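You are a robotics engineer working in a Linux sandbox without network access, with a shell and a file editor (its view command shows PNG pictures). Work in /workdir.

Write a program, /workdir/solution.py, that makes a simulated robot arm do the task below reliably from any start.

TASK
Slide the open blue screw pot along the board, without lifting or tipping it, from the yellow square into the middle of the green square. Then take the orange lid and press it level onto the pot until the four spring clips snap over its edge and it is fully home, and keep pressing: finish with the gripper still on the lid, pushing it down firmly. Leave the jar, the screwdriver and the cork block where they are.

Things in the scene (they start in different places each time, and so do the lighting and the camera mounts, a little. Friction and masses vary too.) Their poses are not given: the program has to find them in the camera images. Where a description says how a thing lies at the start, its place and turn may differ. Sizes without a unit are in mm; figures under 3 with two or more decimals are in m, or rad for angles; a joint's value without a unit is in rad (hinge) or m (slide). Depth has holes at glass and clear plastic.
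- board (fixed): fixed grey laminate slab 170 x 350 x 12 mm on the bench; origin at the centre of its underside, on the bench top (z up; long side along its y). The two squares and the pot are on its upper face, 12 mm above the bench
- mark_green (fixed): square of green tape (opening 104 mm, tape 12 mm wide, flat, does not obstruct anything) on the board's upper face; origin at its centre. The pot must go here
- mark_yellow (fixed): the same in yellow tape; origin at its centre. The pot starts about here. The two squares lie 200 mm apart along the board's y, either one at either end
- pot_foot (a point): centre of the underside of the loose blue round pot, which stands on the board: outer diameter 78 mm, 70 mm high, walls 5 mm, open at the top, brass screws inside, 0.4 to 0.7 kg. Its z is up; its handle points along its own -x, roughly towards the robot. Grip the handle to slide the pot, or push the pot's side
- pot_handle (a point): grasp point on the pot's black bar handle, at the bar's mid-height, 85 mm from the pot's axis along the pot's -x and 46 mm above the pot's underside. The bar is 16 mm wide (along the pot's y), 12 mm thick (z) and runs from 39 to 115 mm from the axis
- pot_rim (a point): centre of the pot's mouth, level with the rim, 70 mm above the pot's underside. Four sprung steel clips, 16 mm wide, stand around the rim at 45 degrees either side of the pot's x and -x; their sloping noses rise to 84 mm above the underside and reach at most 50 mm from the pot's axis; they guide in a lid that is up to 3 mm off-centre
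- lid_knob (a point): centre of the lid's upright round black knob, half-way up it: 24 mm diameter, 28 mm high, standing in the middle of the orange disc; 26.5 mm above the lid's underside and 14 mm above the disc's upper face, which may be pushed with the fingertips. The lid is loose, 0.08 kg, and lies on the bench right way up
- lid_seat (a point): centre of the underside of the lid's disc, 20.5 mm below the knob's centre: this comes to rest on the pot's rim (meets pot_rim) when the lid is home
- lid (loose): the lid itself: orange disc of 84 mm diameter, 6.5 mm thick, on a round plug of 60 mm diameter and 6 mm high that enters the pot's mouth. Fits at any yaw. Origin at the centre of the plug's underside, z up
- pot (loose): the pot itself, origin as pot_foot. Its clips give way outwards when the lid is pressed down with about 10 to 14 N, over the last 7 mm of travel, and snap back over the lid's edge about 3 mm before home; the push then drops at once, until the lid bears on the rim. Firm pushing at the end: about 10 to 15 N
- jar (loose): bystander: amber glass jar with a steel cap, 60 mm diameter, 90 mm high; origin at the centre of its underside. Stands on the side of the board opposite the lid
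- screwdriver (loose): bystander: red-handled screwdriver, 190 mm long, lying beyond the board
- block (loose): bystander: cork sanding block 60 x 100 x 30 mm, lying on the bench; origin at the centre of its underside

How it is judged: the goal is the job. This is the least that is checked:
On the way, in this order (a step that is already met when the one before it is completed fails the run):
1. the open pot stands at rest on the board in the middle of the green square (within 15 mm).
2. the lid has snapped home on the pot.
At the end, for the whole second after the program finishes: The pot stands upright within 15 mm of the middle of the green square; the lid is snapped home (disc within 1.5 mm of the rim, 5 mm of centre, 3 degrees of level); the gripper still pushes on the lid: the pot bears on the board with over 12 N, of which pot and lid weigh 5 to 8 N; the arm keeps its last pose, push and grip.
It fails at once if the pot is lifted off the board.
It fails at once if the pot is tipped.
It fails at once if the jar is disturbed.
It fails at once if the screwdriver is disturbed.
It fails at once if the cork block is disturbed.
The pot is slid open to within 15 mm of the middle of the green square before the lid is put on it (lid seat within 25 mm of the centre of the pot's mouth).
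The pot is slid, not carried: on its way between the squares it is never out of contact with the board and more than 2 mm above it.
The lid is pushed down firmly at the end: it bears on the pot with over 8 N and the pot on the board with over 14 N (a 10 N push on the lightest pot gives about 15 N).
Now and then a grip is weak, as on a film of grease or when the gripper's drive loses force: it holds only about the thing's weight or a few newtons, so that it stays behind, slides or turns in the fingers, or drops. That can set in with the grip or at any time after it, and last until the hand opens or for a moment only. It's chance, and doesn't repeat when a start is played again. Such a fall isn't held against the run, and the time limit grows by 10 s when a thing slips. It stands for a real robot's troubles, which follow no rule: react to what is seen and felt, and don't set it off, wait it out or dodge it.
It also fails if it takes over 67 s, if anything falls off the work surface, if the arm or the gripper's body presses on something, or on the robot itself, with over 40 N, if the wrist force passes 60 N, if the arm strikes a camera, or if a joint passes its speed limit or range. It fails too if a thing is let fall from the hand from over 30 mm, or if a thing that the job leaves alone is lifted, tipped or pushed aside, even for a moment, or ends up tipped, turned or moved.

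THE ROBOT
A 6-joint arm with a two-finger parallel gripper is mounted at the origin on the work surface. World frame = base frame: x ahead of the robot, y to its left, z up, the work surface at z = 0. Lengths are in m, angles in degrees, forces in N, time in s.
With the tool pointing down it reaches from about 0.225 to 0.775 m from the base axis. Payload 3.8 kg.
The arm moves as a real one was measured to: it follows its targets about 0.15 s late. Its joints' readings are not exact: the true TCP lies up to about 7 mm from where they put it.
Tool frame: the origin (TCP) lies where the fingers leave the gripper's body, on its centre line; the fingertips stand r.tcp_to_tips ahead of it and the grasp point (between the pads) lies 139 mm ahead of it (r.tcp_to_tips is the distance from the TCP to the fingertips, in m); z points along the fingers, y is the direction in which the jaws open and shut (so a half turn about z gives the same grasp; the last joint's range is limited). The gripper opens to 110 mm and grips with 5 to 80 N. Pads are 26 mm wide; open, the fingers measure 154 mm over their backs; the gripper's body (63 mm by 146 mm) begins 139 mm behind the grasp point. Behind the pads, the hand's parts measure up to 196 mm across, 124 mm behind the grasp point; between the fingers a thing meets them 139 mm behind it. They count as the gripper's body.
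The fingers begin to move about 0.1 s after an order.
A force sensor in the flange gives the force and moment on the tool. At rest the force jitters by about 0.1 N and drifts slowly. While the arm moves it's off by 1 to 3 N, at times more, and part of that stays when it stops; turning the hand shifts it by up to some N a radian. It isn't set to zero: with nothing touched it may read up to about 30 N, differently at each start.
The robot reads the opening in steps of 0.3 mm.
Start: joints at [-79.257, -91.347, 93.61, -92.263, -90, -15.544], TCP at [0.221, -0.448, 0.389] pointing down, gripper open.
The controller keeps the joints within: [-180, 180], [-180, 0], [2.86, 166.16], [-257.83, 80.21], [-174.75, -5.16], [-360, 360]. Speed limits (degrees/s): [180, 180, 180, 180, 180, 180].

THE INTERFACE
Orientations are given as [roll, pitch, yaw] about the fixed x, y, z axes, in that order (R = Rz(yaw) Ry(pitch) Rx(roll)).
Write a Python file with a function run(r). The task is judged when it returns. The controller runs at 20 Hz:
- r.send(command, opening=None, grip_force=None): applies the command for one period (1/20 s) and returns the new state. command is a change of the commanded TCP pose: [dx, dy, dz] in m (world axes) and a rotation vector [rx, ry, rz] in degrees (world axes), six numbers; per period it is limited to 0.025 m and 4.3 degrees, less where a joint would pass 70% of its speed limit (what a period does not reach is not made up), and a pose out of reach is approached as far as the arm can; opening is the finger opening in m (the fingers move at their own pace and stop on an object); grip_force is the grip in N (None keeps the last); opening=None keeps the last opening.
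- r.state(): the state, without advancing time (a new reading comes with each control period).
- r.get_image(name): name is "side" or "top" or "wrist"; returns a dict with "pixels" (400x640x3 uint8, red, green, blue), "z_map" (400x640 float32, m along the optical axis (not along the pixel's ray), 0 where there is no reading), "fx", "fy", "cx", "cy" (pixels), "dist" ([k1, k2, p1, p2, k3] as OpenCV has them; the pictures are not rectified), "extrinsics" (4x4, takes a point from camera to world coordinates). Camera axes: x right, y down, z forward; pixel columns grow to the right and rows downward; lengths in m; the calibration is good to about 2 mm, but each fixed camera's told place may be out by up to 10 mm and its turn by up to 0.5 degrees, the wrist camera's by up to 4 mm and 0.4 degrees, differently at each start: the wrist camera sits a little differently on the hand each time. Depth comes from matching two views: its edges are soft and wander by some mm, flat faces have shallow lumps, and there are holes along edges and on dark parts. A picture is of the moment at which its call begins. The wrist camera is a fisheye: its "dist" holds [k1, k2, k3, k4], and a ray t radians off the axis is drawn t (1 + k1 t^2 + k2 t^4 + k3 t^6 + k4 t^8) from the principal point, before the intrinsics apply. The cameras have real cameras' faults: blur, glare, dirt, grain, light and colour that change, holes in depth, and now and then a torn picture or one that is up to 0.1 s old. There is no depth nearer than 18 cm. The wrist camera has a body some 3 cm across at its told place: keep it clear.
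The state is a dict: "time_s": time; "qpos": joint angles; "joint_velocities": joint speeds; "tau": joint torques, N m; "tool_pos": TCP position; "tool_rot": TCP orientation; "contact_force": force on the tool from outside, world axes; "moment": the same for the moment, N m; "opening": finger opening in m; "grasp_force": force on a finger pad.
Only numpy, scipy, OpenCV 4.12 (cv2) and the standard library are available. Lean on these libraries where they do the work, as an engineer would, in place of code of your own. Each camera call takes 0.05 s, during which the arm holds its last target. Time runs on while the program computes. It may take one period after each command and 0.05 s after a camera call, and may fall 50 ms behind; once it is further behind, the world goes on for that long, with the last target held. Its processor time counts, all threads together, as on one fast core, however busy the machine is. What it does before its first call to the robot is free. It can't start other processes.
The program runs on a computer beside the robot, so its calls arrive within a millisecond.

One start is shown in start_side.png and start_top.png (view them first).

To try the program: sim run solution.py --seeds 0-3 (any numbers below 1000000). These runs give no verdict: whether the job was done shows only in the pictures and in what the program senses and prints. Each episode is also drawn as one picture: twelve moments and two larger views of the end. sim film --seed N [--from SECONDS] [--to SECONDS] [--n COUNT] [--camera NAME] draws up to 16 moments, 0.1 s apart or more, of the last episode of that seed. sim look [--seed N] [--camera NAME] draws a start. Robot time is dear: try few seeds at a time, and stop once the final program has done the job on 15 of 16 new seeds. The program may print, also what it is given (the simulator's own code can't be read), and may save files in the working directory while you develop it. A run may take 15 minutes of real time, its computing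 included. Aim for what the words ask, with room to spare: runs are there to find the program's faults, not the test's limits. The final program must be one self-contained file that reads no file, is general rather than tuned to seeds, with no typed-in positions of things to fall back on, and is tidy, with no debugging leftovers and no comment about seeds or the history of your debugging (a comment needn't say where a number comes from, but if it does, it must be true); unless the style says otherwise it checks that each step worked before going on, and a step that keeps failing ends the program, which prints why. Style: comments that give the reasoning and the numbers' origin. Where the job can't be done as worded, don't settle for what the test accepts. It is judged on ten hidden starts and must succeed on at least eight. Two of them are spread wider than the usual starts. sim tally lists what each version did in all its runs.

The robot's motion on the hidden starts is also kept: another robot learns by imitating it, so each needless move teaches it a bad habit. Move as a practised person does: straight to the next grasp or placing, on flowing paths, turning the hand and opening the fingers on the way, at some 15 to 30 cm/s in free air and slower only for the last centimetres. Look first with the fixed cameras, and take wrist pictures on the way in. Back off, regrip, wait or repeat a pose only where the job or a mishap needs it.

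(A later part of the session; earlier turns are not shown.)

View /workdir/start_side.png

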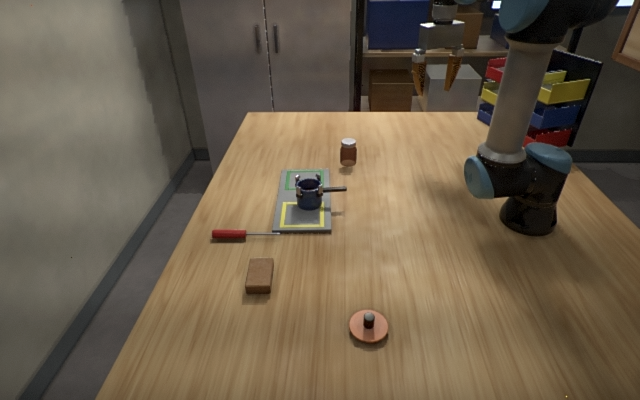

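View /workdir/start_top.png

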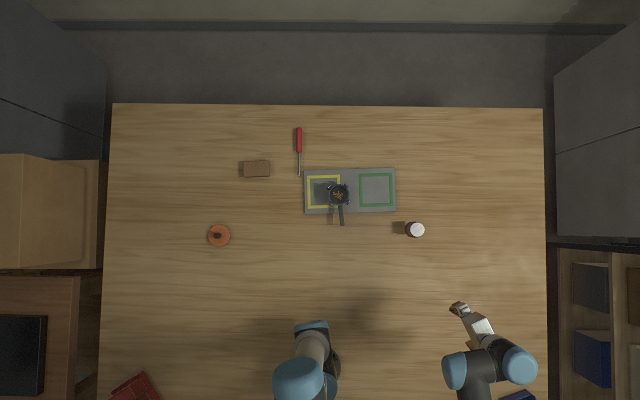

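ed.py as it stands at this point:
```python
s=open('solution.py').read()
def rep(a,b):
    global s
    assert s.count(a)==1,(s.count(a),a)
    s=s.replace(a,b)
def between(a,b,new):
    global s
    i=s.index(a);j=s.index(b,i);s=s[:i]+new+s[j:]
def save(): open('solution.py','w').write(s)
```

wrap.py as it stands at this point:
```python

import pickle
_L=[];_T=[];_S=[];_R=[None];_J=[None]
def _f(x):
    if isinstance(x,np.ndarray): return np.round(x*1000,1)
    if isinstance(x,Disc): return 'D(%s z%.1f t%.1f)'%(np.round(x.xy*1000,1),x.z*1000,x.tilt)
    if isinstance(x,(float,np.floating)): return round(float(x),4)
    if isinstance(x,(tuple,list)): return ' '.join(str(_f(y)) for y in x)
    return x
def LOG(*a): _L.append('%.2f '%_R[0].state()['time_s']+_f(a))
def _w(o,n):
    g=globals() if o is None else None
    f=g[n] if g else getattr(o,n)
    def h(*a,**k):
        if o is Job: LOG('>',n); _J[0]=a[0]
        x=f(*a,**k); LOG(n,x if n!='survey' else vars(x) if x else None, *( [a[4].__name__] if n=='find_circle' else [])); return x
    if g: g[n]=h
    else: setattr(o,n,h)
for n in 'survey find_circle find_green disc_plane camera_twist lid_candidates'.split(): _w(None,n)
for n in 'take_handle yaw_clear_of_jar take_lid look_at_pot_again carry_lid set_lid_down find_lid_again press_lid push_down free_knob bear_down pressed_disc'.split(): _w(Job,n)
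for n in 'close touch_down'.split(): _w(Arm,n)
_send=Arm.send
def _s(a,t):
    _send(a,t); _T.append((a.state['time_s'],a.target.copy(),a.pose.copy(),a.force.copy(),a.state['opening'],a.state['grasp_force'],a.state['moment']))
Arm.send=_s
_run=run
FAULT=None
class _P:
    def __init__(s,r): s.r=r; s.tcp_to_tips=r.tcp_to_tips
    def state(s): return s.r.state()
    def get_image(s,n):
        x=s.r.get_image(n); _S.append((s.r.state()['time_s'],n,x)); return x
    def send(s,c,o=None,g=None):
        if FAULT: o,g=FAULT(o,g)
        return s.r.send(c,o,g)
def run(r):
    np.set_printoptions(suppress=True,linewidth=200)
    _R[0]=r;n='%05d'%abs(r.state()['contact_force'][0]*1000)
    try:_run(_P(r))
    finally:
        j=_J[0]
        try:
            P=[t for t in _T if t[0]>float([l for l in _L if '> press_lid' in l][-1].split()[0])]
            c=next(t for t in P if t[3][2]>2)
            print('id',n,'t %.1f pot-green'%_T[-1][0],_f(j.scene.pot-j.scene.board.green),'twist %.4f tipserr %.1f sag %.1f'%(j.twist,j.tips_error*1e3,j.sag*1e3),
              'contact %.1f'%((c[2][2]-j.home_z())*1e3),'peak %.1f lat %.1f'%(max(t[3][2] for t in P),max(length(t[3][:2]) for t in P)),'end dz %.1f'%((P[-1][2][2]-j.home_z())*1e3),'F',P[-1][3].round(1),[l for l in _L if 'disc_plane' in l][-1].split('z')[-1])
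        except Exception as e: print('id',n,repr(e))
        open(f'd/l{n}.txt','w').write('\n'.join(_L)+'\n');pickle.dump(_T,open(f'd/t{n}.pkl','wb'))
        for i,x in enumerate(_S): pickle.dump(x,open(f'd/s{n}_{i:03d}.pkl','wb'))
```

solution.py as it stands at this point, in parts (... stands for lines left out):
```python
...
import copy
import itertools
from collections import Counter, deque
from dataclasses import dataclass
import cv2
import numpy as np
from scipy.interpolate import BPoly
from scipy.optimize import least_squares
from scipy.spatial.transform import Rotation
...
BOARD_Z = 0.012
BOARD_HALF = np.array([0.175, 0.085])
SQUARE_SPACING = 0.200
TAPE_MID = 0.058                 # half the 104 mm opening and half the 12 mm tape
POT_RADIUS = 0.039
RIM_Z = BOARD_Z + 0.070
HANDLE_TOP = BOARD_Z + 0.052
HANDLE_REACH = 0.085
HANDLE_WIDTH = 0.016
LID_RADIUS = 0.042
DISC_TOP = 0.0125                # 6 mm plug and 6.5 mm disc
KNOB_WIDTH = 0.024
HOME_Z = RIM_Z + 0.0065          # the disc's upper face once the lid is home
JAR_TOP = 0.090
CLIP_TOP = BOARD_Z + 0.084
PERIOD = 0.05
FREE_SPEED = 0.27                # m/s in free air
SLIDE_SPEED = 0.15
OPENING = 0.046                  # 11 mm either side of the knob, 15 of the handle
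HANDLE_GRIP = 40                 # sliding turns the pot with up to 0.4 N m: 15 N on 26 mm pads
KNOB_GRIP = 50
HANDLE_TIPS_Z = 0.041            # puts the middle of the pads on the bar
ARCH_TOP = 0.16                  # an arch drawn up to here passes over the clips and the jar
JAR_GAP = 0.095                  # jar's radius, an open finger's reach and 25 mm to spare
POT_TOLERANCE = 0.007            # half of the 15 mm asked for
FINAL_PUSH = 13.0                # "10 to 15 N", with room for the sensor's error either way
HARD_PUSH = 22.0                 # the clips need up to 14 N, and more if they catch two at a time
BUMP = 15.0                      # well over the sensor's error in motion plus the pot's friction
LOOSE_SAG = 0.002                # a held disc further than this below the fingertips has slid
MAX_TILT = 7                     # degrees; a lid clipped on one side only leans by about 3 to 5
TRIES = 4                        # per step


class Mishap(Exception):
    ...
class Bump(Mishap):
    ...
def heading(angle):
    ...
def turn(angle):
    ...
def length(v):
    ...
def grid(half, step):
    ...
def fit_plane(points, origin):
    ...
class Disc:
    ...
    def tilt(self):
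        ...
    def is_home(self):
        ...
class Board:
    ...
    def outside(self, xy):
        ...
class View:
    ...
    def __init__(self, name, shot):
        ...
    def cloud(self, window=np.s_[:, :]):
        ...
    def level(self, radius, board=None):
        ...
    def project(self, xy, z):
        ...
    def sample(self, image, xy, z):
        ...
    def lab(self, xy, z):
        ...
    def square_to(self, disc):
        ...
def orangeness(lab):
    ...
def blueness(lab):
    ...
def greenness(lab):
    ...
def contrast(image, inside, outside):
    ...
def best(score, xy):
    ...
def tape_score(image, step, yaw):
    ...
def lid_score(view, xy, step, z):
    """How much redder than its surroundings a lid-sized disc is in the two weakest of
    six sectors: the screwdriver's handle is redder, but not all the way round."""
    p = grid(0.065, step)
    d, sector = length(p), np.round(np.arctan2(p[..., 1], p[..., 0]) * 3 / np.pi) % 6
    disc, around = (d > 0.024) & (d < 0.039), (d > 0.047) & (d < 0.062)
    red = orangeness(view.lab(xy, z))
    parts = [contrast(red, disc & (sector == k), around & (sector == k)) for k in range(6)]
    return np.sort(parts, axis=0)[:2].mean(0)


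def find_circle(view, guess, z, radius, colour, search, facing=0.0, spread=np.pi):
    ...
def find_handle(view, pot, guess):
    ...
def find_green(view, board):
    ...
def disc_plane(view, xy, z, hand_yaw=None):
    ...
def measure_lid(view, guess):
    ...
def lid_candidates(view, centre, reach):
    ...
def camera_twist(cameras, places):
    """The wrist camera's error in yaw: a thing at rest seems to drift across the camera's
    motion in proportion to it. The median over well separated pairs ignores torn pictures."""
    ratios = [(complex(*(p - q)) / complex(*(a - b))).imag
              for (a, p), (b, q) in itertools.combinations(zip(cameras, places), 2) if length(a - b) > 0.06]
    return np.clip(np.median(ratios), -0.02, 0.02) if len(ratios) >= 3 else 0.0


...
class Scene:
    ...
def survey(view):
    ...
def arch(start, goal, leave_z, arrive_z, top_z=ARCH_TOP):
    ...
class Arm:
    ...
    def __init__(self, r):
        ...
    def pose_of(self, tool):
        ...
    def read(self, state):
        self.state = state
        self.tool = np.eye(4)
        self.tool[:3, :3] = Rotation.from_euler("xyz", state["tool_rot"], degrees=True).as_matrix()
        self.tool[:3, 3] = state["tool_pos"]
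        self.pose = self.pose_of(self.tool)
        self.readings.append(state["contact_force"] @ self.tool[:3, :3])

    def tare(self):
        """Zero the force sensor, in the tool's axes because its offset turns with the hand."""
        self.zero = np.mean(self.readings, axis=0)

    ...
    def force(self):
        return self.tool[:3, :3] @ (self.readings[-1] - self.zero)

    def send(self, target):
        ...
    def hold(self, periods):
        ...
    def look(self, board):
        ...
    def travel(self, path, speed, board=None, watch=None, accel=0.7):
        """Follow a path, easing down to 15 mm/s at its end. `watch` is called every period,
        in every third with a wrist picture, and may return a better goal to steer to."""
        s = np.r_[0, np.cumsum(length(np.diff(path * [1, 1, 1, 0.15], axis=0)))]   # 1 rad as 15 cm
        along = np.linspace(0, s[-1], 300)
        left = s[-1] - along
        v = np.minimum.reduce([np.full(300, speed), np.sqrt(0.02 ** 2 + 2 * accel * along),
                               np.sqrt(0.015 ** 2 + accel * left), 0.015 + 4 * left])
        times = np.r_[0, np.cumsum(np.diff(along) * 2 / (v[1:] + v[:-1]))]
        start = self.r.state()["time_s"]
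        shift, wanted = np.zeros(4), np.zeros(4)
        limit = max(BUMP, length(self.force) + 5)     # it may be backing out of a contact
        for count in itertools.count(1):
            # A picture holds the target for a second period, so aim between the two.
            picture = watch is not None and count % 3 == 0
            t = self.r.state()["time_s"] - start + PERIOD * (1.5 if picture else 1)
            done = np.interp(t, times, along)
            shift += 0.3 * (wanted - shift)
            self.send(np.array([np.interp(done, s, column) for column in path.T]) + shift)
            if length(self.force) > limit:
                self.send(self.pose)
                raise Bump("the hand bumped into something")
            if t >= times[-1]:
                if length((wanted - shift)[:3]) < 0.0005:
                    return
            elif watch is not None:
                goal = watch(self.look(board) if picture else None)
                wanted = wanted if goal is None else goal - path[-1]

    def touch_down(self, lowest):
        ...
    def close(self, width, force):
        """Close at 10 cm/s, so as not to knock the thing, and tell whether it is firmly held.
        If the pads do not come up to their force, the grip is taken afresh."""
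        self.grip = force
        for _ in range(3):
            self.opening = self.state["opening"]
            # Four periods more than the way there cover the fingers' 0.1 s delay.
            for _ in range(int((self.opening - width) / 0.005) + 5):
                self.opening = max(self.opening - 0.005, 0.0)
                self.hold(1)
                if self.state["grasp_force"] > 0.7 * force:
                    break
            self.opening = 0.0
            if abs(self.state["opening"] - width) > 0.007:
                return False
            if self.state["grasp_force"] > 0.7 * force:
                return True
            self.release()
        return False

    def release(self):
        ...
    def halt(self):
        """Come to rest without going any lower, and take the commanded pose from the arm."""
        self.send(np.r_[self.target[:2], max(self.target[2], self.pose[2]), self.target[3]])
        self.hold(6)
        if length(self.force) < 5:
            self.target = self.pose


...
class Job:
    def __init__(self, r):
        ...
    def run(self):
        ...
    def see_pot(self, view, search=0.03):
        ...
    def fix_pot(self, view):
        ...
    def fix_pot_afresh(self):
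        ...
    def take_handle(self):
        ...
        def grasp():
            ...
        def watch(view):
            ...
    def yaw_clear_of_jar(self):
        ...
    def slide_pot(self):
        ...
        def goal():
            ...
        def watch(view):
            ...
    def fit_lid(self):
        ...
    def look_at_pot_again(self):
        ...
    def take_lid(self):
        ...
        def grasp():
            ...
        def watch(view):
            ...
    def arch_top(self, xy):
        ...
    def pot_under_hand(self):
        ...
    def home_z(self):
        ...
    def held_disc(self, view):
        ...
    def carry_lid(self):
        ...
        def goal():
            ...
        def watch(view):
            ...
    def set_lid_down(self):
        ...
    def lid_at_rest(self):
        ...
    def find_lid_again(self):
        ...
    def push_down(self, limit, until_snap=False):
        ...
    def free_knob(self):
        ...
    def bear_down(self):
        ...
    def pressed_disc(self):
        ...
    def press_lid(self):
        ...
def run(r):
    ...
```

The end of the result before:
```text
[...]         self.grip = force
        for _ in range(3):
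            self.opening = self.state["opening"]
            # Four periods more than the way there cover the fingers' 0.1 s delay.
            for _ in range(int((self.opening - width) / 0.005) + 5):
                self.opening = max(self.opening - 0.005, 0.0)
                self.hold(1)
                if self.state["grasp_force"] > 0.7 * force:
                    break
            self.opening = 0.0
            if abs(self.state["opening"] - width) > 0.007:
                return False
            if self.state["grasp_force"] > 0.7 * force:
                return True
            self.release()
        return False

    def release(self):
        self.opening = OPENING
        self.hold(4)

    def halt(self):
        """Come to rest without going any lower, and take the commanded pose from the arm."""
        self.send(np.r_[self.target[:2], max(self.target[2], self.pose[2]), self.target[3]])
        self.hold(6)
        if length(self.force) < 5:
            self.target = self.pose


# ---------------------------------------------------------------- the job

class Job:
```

```bash
cd /workdir; python3 - <<'E'
from ed import *
rep('''            # Four periods more than the way there cover the fingers' 0.1 s delay.
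            for _ in range(int((self.opening - width) / 0.005) + 5):''','''            # The extra periods cover the fingers' 0.1 s delay and the pads' give.
            for _ in range(int((self.opening - width) / 0.005) + 6):''')
rep('''            self.send(np.array([np.interp(done, s, column) for column in path.T]) + shift)
''','''            # Steering fades in, because at first the fingers are still beside something.
            fade = min(1.0, done / min(0.1, s[-1] / 2 + 1e-9)) ** 2
            self.send(np.array([np.interp(done, s, column) for column in path.T]) + fade * shift)
''')
rep("-0.02, 0.02) if len","-0.03, 0.03) if len")
rep('''How much redder than its surroundings a lid-sized disc is in the two weakest of
    six sectors: the screwdriver's handle is redder, but not all the way round.''','''How much more orange than its surroundings a lid-sized disc is in the two weakest of
    six sectors: the screwdriver's handle stands out too, but not all the way round.''')
rep("    red = orangeness(view","    orange = orangeness(view");rep("contrast(red, disc","contrast(orange, disc")
save()
E
rm -f d/s0*; sim run solution.py --seeds 100-107 | grep -v printed:
```

```text
seed 100: ran (15.39 s, 0.19 s of it while the program computed)
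  peaks (forces smoothed over 0.04 s; joint_speed as a share of its limit): {'wrist_N': 12.25, 'joint_speed': 0.21}
    The pot stands 2 mm from the middle of the green square.
    The lid is home (-0.1 mm, tilt 0.1 deg) and held down with 12.9 N.
seed 101: ran (16.62 s, 0.23 s of it while the program computed)
  peaks (forces smoothed over 0.04 s; joint_speed as a share of its limit): {'wrist_N': 12.48, 'joint_speed': 0.21}
    At 1.9 s the hand bumped into something; trying again.
    At 3.2 s the hand bumped into something; trying again.
    The pot stands 1 mm from the middle of the green square.
    The lid is home (+0.1 mm, tilt 0.6 deg) and held down with 13.0 N.
seed 102: ran (16.18 s, 0.23 s of it while the program computed)
  peaks (forces smoothed over 0.04 s; joint_speed as a share of its limit): {'wrist_N': 13.85, 'joint_speed': 0.28}
    The pot stands 1 mm from the middle of the green square.
    The lid is home (-0.8 mm, tilt 1.2 deg) and held down with 12.8 N.
seed 103: ran (15.52 s, 0.22 s of it while the program computed)
  peaks (forces smoothed over 0.04 s; joint_speed as a share of its limit): {'wrist_N': 12.81, 'joint_speed': 0.2}
    The pot stands 1 mm from the middle of the green square.
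    The lid is home (+0.5 mm, tilt 1.1 deg) and held down with 13.2 N.
seed 104: ran (15.71 s, 0.21 s of it while the program computed)
  peaks (forces smoothed over 0.04 s; joint_speed as a share of its limit): {'wrist_N': 26.82, 'joint_speed': 0.21}
    The pot stands 1 mm from the middle of the green square.
    The lid is home (+0.2 mm, tilt 0.3 deg) and held down with 13.2 N.
seed 105: ran (16.22 s, 0.17 s of it while the program computed)
  peaks (forces smoothed over 0.04 s; joint_speed as a share of its limit): {'wrist_N': 13.28, 'joint_speed': 0.23}
    The pot stands 1 mm from the middle of the green square.
    The lid is home (+0.1 mm, tilt 0.3 deg) and held down with 12.9 N.
seed 106: ran (14.59 s, 0.19 s of it while the program computed)
  peaks (forces smoothed over 0.04 s; joint_speed as a share of its limit): {'wrist_N': 13.35, 'joint_speed': 0.21}
    The pot stands 2 mm from the middle of the green square.
    The lid is home (+0.2 mm, tilt 0.5 deg) and held down with 13.0 N.
seed 107: ran (14.67 s, 0.23 s of it while the program computed)
  peaks (forces smoothed over 0.04 s; joint_speed as a share of its limit): {'wrist_N': 12.76, 'joint_speed': 0.23}
    The pot stands 3 mm from the middle of the green square.
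    The lid is home (+0.0 mm, tilt 0.4 deg) and held down with 13.1 N.
seed 100 drawn, picture: /workdir/pics/film_59_100.png
seed 101 drawn, picture: /workdir/pics/film_59_101.png
seed 102 drawn, picture: /workdir/pics/film_59_102.png
seed 103 drawn, picture: /workdir/pics/film_59_103.png
seed 104 drawn, picture: /workdir/pics/film_59_104.png
seed 105 drawn, picture: /workdir/pics/film_59_105.png
seed 106 drawn, picture: /workdir/pics/film_59_106.png
seed 107 drawn, picture: /workdir/pics/film_59_107.png
8 run
```

```bash
cd /workdir; sed -i "s/a.state\['moment'\]))/a.state['contact_force']))/" wrap.py; cat solution.py wrap.py > dbg.py; sim run dbg.py --seeds 101 | tee o.txt; n=$(grep -o 'id [0-9]*' o.txt | cut -c4-); python3 - <<E
import pickle,numpy as np
np.set_printoptions(precision=1,suppress=True)
T=pickle.load(open('d/t$n.pkl','rb'))
for t in T[:90:3]+T[90::15]: print('%.2f'%t[0],np.degrees(t[2][3]).round(),t[3],t[6])
E
```

```text
seed 101: ran (15.77 s, 0.27 s of it while the program computed)
  peaks (forces smoothed over 0.04 s; joint_speed as a share of its limit): {'wrist_N': 13.23, 'joint_speed': 0.21}
  printed:
    At 2.2 s the hand bumped into something; trying again.
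    The pot stands 1 mm from the middle of the green square.
    The lid is home (-0.4 mm, tilt 0.5 deg) and held down with 13.2 N.
    id 07632 t 14.4 pot-green [ 0.6 -0.5] twist 0.0064 tipserr -1.4 sag 0.0 contact 7.1 peak 13.2 lat 3.8 end dz -0.4 F [-3.3  1.7 13.2] 88.1 t0.5)
seed 101 drawn, picture: /workdir/pics/film_60_101.png
1 run
  File "<stdin>", line 3
    T=pickle.load(open('d/t
                       ^
SyntaxError: unterminated string literal (detected at line 3)
```

```bash
cd /workdir; python3 - <<E
import pickle,numpy as np
np.set_printoptions(precision=1,suppress=True)
T=pickle.load(open('d/t07632.pkl','rb'))
for t in T[:75:3]+T[75::12]: print('%.2f'%t[0],np.degrees(t[2][3]).round(),t[3],t[6])
import glob
for f in glob.glob('d/t*.pkl'):
    T=pickle.load(open(f,'rb'));i=next(k for k,t in enumerate(T) if t[2][2]<.06)
    print(f,np.degrees(T[i][2][3]-T[0][2][3]).round(),T[i][3],np.round(max(np.linalg.norm(t[3]) for t in T[:i]),1))
E
```

```text
0.42 116.0 [-0.4 -0.4  0.2] [  7.2 -12.9  -3. ]
0.62 117.0 [-1.4 -0.9  0.1] [  6.5 -13.3  -3.2]
0.82 121.0 [-1.9  0.2 -0.4] [  6.7 -11.7  -3.6]
1.02 126.0 [-3.5 -1.7 -0.7] [  6.2 -12.7  -4. ]
1.22 132.0 [-5.  -3.9  0. ] [  5.8 -13.8  -3.2]
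1.42 138.0 [-6.3 -5.  -0.7] [  5.4 -13.9  -3.9]
1.62 144.0 [-7.  -6.9  1.5] [  5.6 -14.5  -1.8]
1.82 150.0 [-7.8 -7.7  0.7] [  5.5 -13.9  -2.5]
2.02 155.0 [-9.8 -9.9  0.9] [  4.1 -14.9  -2.4]
2.17 160.0 [-5.7 -7.5 -1.2] [  8.4 -11.4  -4.5]
2.32 160.0 [ -9.5 -11.8  -0.1] [  4.7 -15.5  -3.3]
2.47 160.0 [ -9.7 -11.4  -0.1] [  4.5 -15.1  -3.3]
2.62 160.0 [ -9.6 -11.7   0. ] [  4.6 -15.5  -3.2]
2.77 160.0 [ -9.8 -11.5  -0.1] [  4.4 -15.3  -3.4]
2.97 161.0 [-10.5 -13.3   0.8] [  3.7 -16.8  -2.5]
3.17 165.0 [-10.6 -13.2   0.1] [  3.9 -15.8  -3.2]
3.37 169.0 [ -9.2 -14.    1.4] [  5.4 -15.4  -1.8]
3.57 173.0 [ -9.4 -15.5  -1.3] [  5.3 -15.9  -4.5]
3.77 174.0 [-10.4 -15.1  -0.6] [  4.3 -15.2  -3.9]
3.97 174.0 [-11.5 -15.4  -0.4] [  3.2 -15.6  -3.7]
4.17 174.0 [ -9.7 -16.4   0.6] [  5.  -16.7  -2.7]
4.32 174.0 [-10.3 -15.7   0.5] [  4.4 -16.   -2.7]
4.47 174.0 [-10.  -15.7  -0. ] [  4.7 -16.1  -3.3]
4.62 174.0 [-10.  -15.8   0.3] [  4.7 -16.2  -2.9]
4.77 174.0 [-10.2 -16.2   0.7] [  4.5 -16.5  -2.6]
4.97 174.0 [ -9.8 -12.9   0.7] [  4.8 -13.3  -2.6]
5.77 174.0 [ -9.4 -13.9   0.1] [  5.3 -14.2  -3.1]
6.57 174.0 [-10.1 -14.3   1.2] [  4.5 -14.6  -2.1]
7.27 174.0 [-10.2 -15.1  -1.7] [  4.5 -15.5  -5. ]
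8.07 174.0 [-10.  -14.7   0.8] [  4.7 -15.1  -2.5]
8.87 174.0 [ -9.9 -16.1   0.3] [  4.8 -16.5  -3. ]
9.52 174.0 [-0.6  0.1 -0.2] [  4.  -16.   -3.2]
10.12 174.0 [-0.1 -0.1  1.3] [  4.5 -16.1  -1.7]
10.87 174.0 [-0.8 -1.9 -0.9] [  3.8 -18.   -3.9]
11.67 174.0 [-0.2  0.5 -0. ] [  4.4 -15.6  -3. ]
12.42 174.0 [0.4 0.2 0.1] [  4.7 -15.8  -3.6]
13.02 174.0 [0.3 1.7 4.6] [  4.6 -14.3   0.8]
13.62 174.0 [0.3 0.7 1.4] [  4.7 -15.2  -2.3]
14.22 174.0 [-3.4  1.7 12.7] [  1.  -14.3   8.9]
d/t00234.pkl 42.0 [ 5.  -0.6  0.4] 5.7
d/t08505.pkl 66.0 [-0.8  6.3 -0.3] 7.4
d/t00916.pkl 31.0 [-1.   1.  -0.1] 3.4
d/t01973.pkl 87.0 [-8.7 -7.   0.2] 11.9
d/t03781.pkl 80.0 [-0.5 -4.3 -0.6] 5.1
d/t00286.pkl 53.0 [-1.5  0.7  0.4] 3.1
d/t02501.pkl 37.0 [ 8.4 -1.2  0.9] 8.6
d/t03428.pkl 38.0 [1.5 4.6 0.6] 5.3
d/t01411.pkl 61.0 [-7.5 -8.6  0.3] 12.6
d/t03330.pkl 45.0 [-0.7 -2.1 -0.9] 4.2
d/t07632.pkl 58.0 [-10.7 -16.1  -0.3] 19.5
d/t05458.pkl 51.0 [2.6 5.7 0.1] 7.7
d/t03552.pkl 66.0 [-5.2  5.9 -0.3] 8.9
```

```bash
cd /workdir; python3 - <<'E'
from ed import *
rep('''self.readings.append(state["contact_force"] @ self.tool[:3, :3])''','''self.readings.append(state["contact_force"])''')
rep('''"""Zero the force sensor, in the tool's axes because its offset turns with the hand."""''','''"""Zero the force sensor on the last quarter of a second; the hand must touch nothing."""''')
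rep("return self.tool[:3, :3] @ (self.readings[-1] - self.zero)","return self.readings[-1] - self.zero")
rep('''        limit = max(BUMP, length(self.force) + 5)     # it may be backing out of a contact
''','''        usual = self.force
''')
rep('''            if length(self.force) > limit:
''','''            # The sensor's offset drifts as the hand turns, so only a sudden change is a bump.
            usual = usual + 0.1 * (self.force - usual)
            if length(self.force - usual) > BUMP:
''')
rep("BUMP = 15.0 ","BUMP = 12.0 ")
rep('''        """Come to rest without going any lower, and take the commanded pose from the arm."""''','''        """Come to rest without going any lower. If the arm is further from its target than
        a contact can explain, a command was cut short: count from where it is."""''')
rep("        if length(self.force) < 5:\n","        if length((self.target - self.pose)[:3]) > 0.004:\n")
save()
E
python3 - <<E
import pickle,numpy as np
T=pickle.load(open('/workdir/d/t07632.pkl','rb'));u=T[0][6];m=0
for t in T:
    if t[0]<9: u=u+.1*(t[6]-u);m=max(m,np.linalg.norm(t[6]-u))
print(m)
E
rm -f d/s0*; sim run solution.py --seeds 101,200-206 | grep -v printed:
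```

```text
4.754773854347149
seed 101: ran (14.85 s, 0.2 s of it while the program computed)
  peaks (forces smoothed over 0.04 s; joint_speed as a share of its limit): {'wrist_N': 12.65, 'joint_speed': 0.21}
    The pot stands 1 mm from the middle of the green square.
    The lid is home (+0.0 mm, tilt 0.5 deg) and held down with 13.0 N.
seed 200: ran (17.88 s, 0.18 s of it while the program computed)
  peaks (forces smoothed over 0.04 s; joint_speed as a share of its limit): {'wrist_N': 22.82, 'joint_speed': 0.21}
    The pot stands 3 mm from the middle of the green square.
    The lid is home (-0.5 mm, tilt 0.2 deg) and held down with 13.3 N.
seed 201: ran (14.48 s, 0.23 s of it while the program computed)
  peaks (forces smoothed over 0.04 s; joint_speed as a share of its limit): {'wrist_N': 13.69, 'joint_speed': 0.23}
    The pot stands 1 mm from the middle of the green square.
    The lid is home (-0.5 mm, tilt 0.2 deg) and held down with 13.0 N.
seed 202: ran (15.82 s, 0.17 s of it while the program computed)
  peaks (forces smoothed over 0.04 s; joint_speed as a share of its limit): {'wrist_N': 14.11, 'joint_speed': 0.25}
    The pot stands 1 mm from the middle of the green square.
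    The lid is home (-0.2 mm, tilt 0.4 deg) and held down with 13.5 N.
seed 203: ran (14.17 s, 0.17 s of it while the program computed)
  peaks (forces smoothed over 0.04 s; joint_speed as a share of its limit): {'wrist_N': 13.29, 'joint_speed': 0.26}
    The pot stands 1 mm from the middle of the green square.
    The lid is home (-0.1 mm, tilt 0.3 deg) and held down with 13.1 N.
seed 204: ran (16.52 s, 0.17 s of it while the program computed)
  peaks (forces smoothed over 0.04 s; joint_speed as a share of its limit): {'wrist_N': 13.33, 'joint_speed': 0.18}
    The pot stands 1 mm from the middle of the green square.
    The lid is home (+0.1 mm, tilt 0.1 deg) and held down with 12.7 N.
seed 205: ran (14.32 s, 0.22 s of it while the program computed)
  peaks (forces smoothed over 0.04 s; joint_speed as a share of its limit): {'wrist_N': 13.54, 'joint_speed': 0.19}
    The pot stands 0 mm from the middle of the green square.
    The lid is home (+0.3 mm, tilt 0.4 deg) and held down with 13.4 N.
seed 206: ran (17.05 s, 0.15 s of it while the program computed)
  peaks (forces smoothed over 0.04 s; joint_speed as a share of its limit): {'wrist_N': 13.51, 'joint_speed': 0.22}
    The pot stands 1 mm from the middle of the green square.
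    The lid is home (-0.3 mm, tilt 1.1 deg) and held down with 13.1 N.
seed 101 drawn, picture: /workdir/pics/film_68_101.png
seed 200 drawn, picture: /workdir/pics/film_68_200.png
seed 201 drawn, picture: /workdir/pics/film_68_201.png
seed 202 drawn, picture: /workdir/pics/film_68_202.png
seed 203 drawn, picture: /workdir/pics/film_68_203.png
seed 204 drawn, picture: /workdir/pics/film_68_204.png
seed 205 drawn, picture: /workdir/pics/film_68_205.png
seed 206 drawn, picture: /workdir/pics/film_68_206.png
8 run
```

```bash
cd /workdir; sim run solution.py --seeds 207-215 | grep -v printed:
```

View /workdir/pics/film_68_200.png

```text
seed 207: ran (14.86 s, 0.16 s of it while the program computed)
  peaks (forces smoothed over 0.04 s; joint_speed as a share of its limit): {'wrist_N': 13.85, 'joint_speed': 0.24}
    The pot stands 1 mm from the middle of the green square.
    The lid is home (+0.2 mm, tilt 1.1 deg) and held down with 12.9 N.
seed 208: ran (17.02 s, 0.12 s of it while the program computed)
  peaks (forces smoothed over 0.04 s; joint_speed as a share of its limit): {'wrist_N': 12.99, 'joint_speed': 0.2}
    The pot stands 1 mm from the middle of the green square.
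    The lid is home (-0.7 mm, tilt 1.0 deg) and held down with 13.3 N.
seed 209: ran (16.28 s, 0.18 s of it while the program computed)
  peaks (forces smoothed over 0.04 s; joint_speed as a share of its limit): {'wrist_N': 15.33, 'joint_speed': 0.29}
    The pot stands 3 mm from the middle of the green square.
    The lid is home (-0.1 mm, tilt 0.4 deg) and held down with 13.3 N.
seed 210: ran (15.92 s, 0.17 s of it while the program computed)
  peaks (forces smoothed over 0.04 s; joint_speed as a share of its limit): {'wrist_N': 12.67, 'joint_speed': 0.21}
    The pot stands 1 mm from the middle of the green square.
    The lid is home (+0.1 mm, tilt 0.2 deg) and held down with 12.9 N.
seed 211: ran (16.33 s, 0.18 s of it while the program computed)
  peaks (forces smoothed over 0.04 s; joint_speed as a share of its limit): {'wrist_N': 13.86, 'joint_speed': 0.2}
    The pot stands 1 mm from the middle of the green square.
    The lid is home (-0.8 mm, tilt 1.3 deg) and held down with 13.0 N.
seed 212: ran (18.84 s, 0.24 s of it while the program computed)
  peaks (forces smoothed over 0.04 s; joint_speed as a share of its limit): {'wrist_N': 23.23, 'joint_speed': 0.23}
    The pot stands 1 mm from the middle of the green square.
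    The lid is home (-0.4 mm, tilt 0.0 deg) and held down with 13.4 N.
seed 213: ran (17.08 s, 0.08 s of it while the program computed)
  peaks (forces smoothed over 0.04 s; joint_speed as a share of its limit): {'wrist_N': 22.53, 'joint_speed': 0.19}
    The pot stands 1 mm from the middle of the green square.
    The lid is home (-0.1 mm, tilt 0.5 deg) and held down with 13.4 N.
seed 214: ran (15.22 s, 0.28 s of it while the program computed)
  peaks (forces smoothed over 0.04 s; joint_speed as a share of its limit): {'wrist_N': 14.31, 'joint_speed': 0.26}
    The pot stands 1 mm from the middle of the green square.
    The lid is home (-0.0 mm, tilt 0.3 deg) and held down with 12.9 N.
seed 215: ran (15.74 s, 0.14 s of it while the program computed)
  peaks (forces smoothed over 0.04 s; joint_speed as a share of its limit): {'wrist_N': 13.19, 'joint_speed': 0.21}
    The pot stands 1 mm from the middle of the green square.
    The lid is home (-0.4 mm, tilt 0.4 deg) and held down with 13.3 N.
seed 207 drawn, picture: /workdir/pics/film_77_207.png
seed 208 drawn, picture: /workdir/pics/film_77_208.png
seed 209 drawn, picture: /workdir/pics/film_77_209.png
seed 210 drawn, picture: /workdir/pics/film_77_210.png
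seed 211 drawn, picture: /workdir/pics/film_77_211.png
seed 212 drawn, picture: /workdir/pics/film_77_212.png
seed 213 drawn, picture: /workdir/pics/film_77_213.png
seed 214 drawn, picture: /workdir/pics/film_77_214.png
seed 215 drawn, picture: /workdir/pics/film_77_215.png
9 run
```

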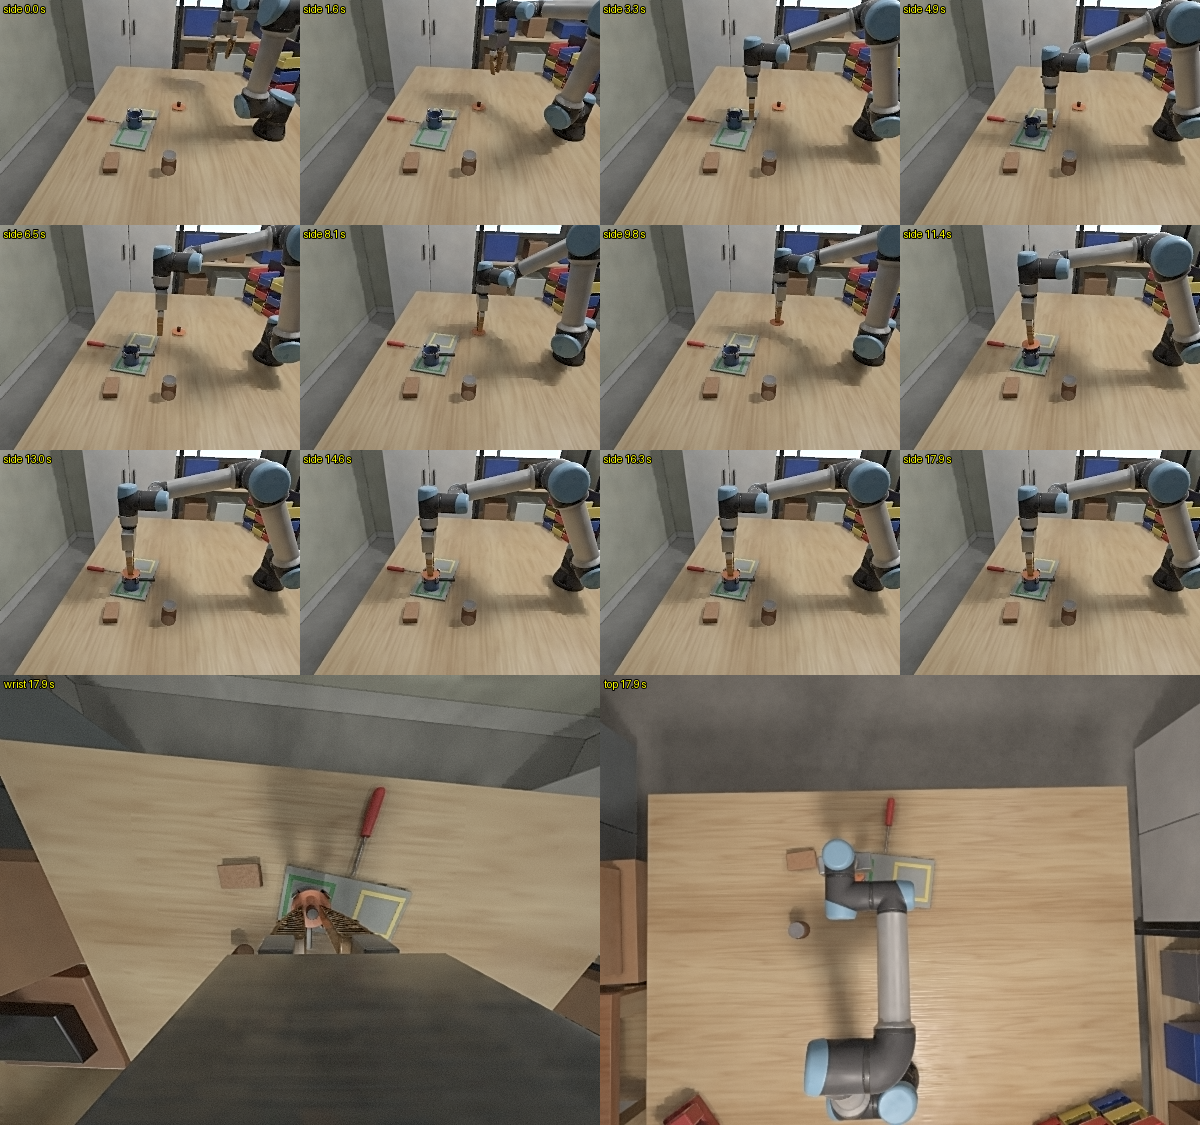

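```bash
cd /workdir; python3 - <<'E'
import cv2,glob,numpy as np
T=[]
for s in range(200,216):
    im=cv2.imread(glob.glob(f'pics/film_*_{s}.png')[0])
    a,b=im[60:225,60:240],im[510:675,960:1140]
    w=im[820:985,230:395]
    T.append(cv2.putText(np.hstack([a,b,w]),str(s),(3,160),0,.5,(255,255,255),1))
T+=[T[0]*0]*2
cv2.imwrite('d/a.png',np.vstack([np.hstack(T[i:i+3]) for i in range(0,18,3)]))
E
sim tally | tail -20; grep -n -i -E "seed|debug|open\(" solution.py; wc -l solution.py
```

View /workdir/d/a.png

```text
version 1, probe.py: 8 runs, on seeds 0-7; peak wrist force 0 N, highest fall 0 mm, largest shift of a thing to be left alone 0 mm
version 2, probe.py: 12 runs, on seeds 0-11; peak wrist force 0 N, highest fall 0 mm, largest shift of a thing to be left alone 0 mm
version 3, probe2.py: 3 runs, on seeds 0-2; peak wrist force 2 N, highest fall 0 mm, largest shift of a thing to be left alone 0 mm
version 4, probe2.py: 3 runs, on seeds 0-2; peak wrist force 2 N, highest fall 0 mm, largest shift of a thing to be left alone 0 mm
version 5, dbg.py: 1 runs, on seeds 1; peak wrist force 27 N, highest fall 0 mm, largest shift of a thing to be left alone 0 mm
version 6, dbg.py: 4 runs, on seeds 0-3; peak wrist force 13 N, highest fall 0 mm, largest shift of a thing to be left alone 0 mm
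version 7, dbg.py: 8 runs, on seeds 4-11; peak wrist force 23 N, highest fall 0 mm, largest shift of a thing to be left alone 0 mm
version 8, dbg.py: 6 runs, on seeds 4-9; peak wrist force 42 N, highest fall 26 mm, largest shift of a thing to be left alone 0 mm
version 9, dbg.py: 6 runs, on seeds 0,4-7,9; peak wrist force 25 N, highest fall 22 mm, largest shift of a thing to be left alone 0 mm
version 10, solution.py: 8 runs, on seeds 100-107; peak wrist force 27 N, highest fall 0 mm, largest shift of a thing to be left alone 0 mm
version 11, dbg.py: 1 runs, on seeds 101; peak wrist force 13 N, highest fall 0 mm, largest shift of a thing to be left alone 0 mm
version 12, solution.py as it stands: 17 runs, on seeds 101,200-215; peak wrist force 23 N, highest fall 0 mm, largest shift of a thing to be left alone 0 mm
922 solution.py
```

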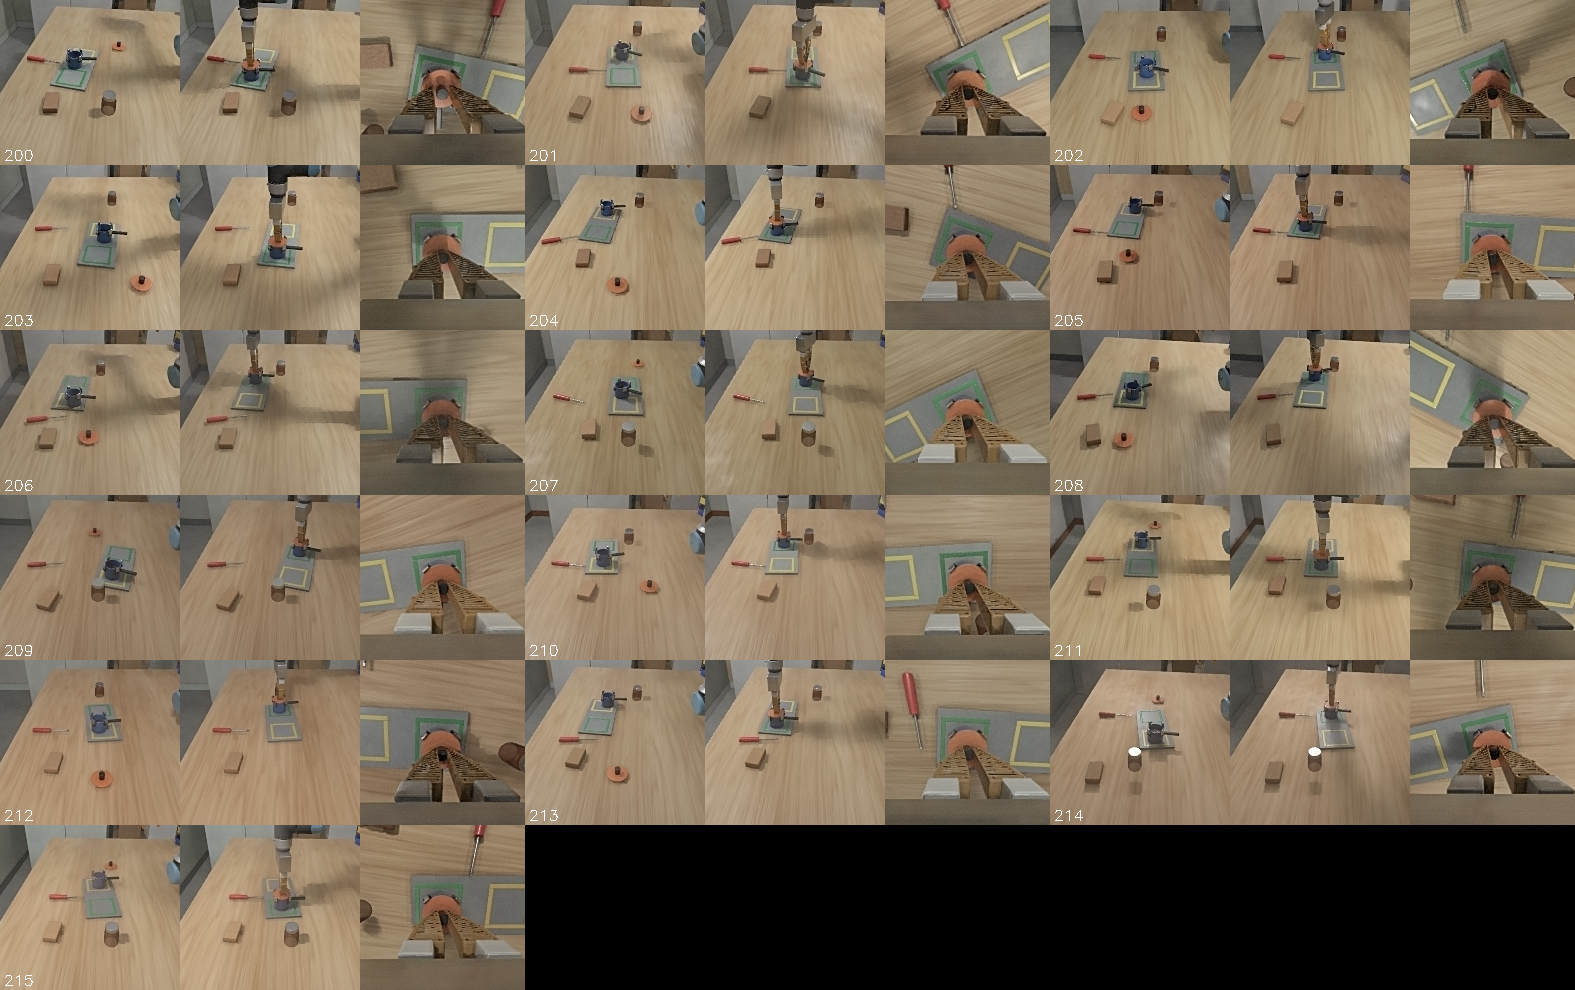

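```bash
cd /workdir; rm -rf d __pycache__ o.txt; mkdir dev; for f in *.py; do [ $f = solution.py ] || mv $f dev/; done; ls
```

```text
dev
pics
solution.py
start_side.png
start_top.png
```

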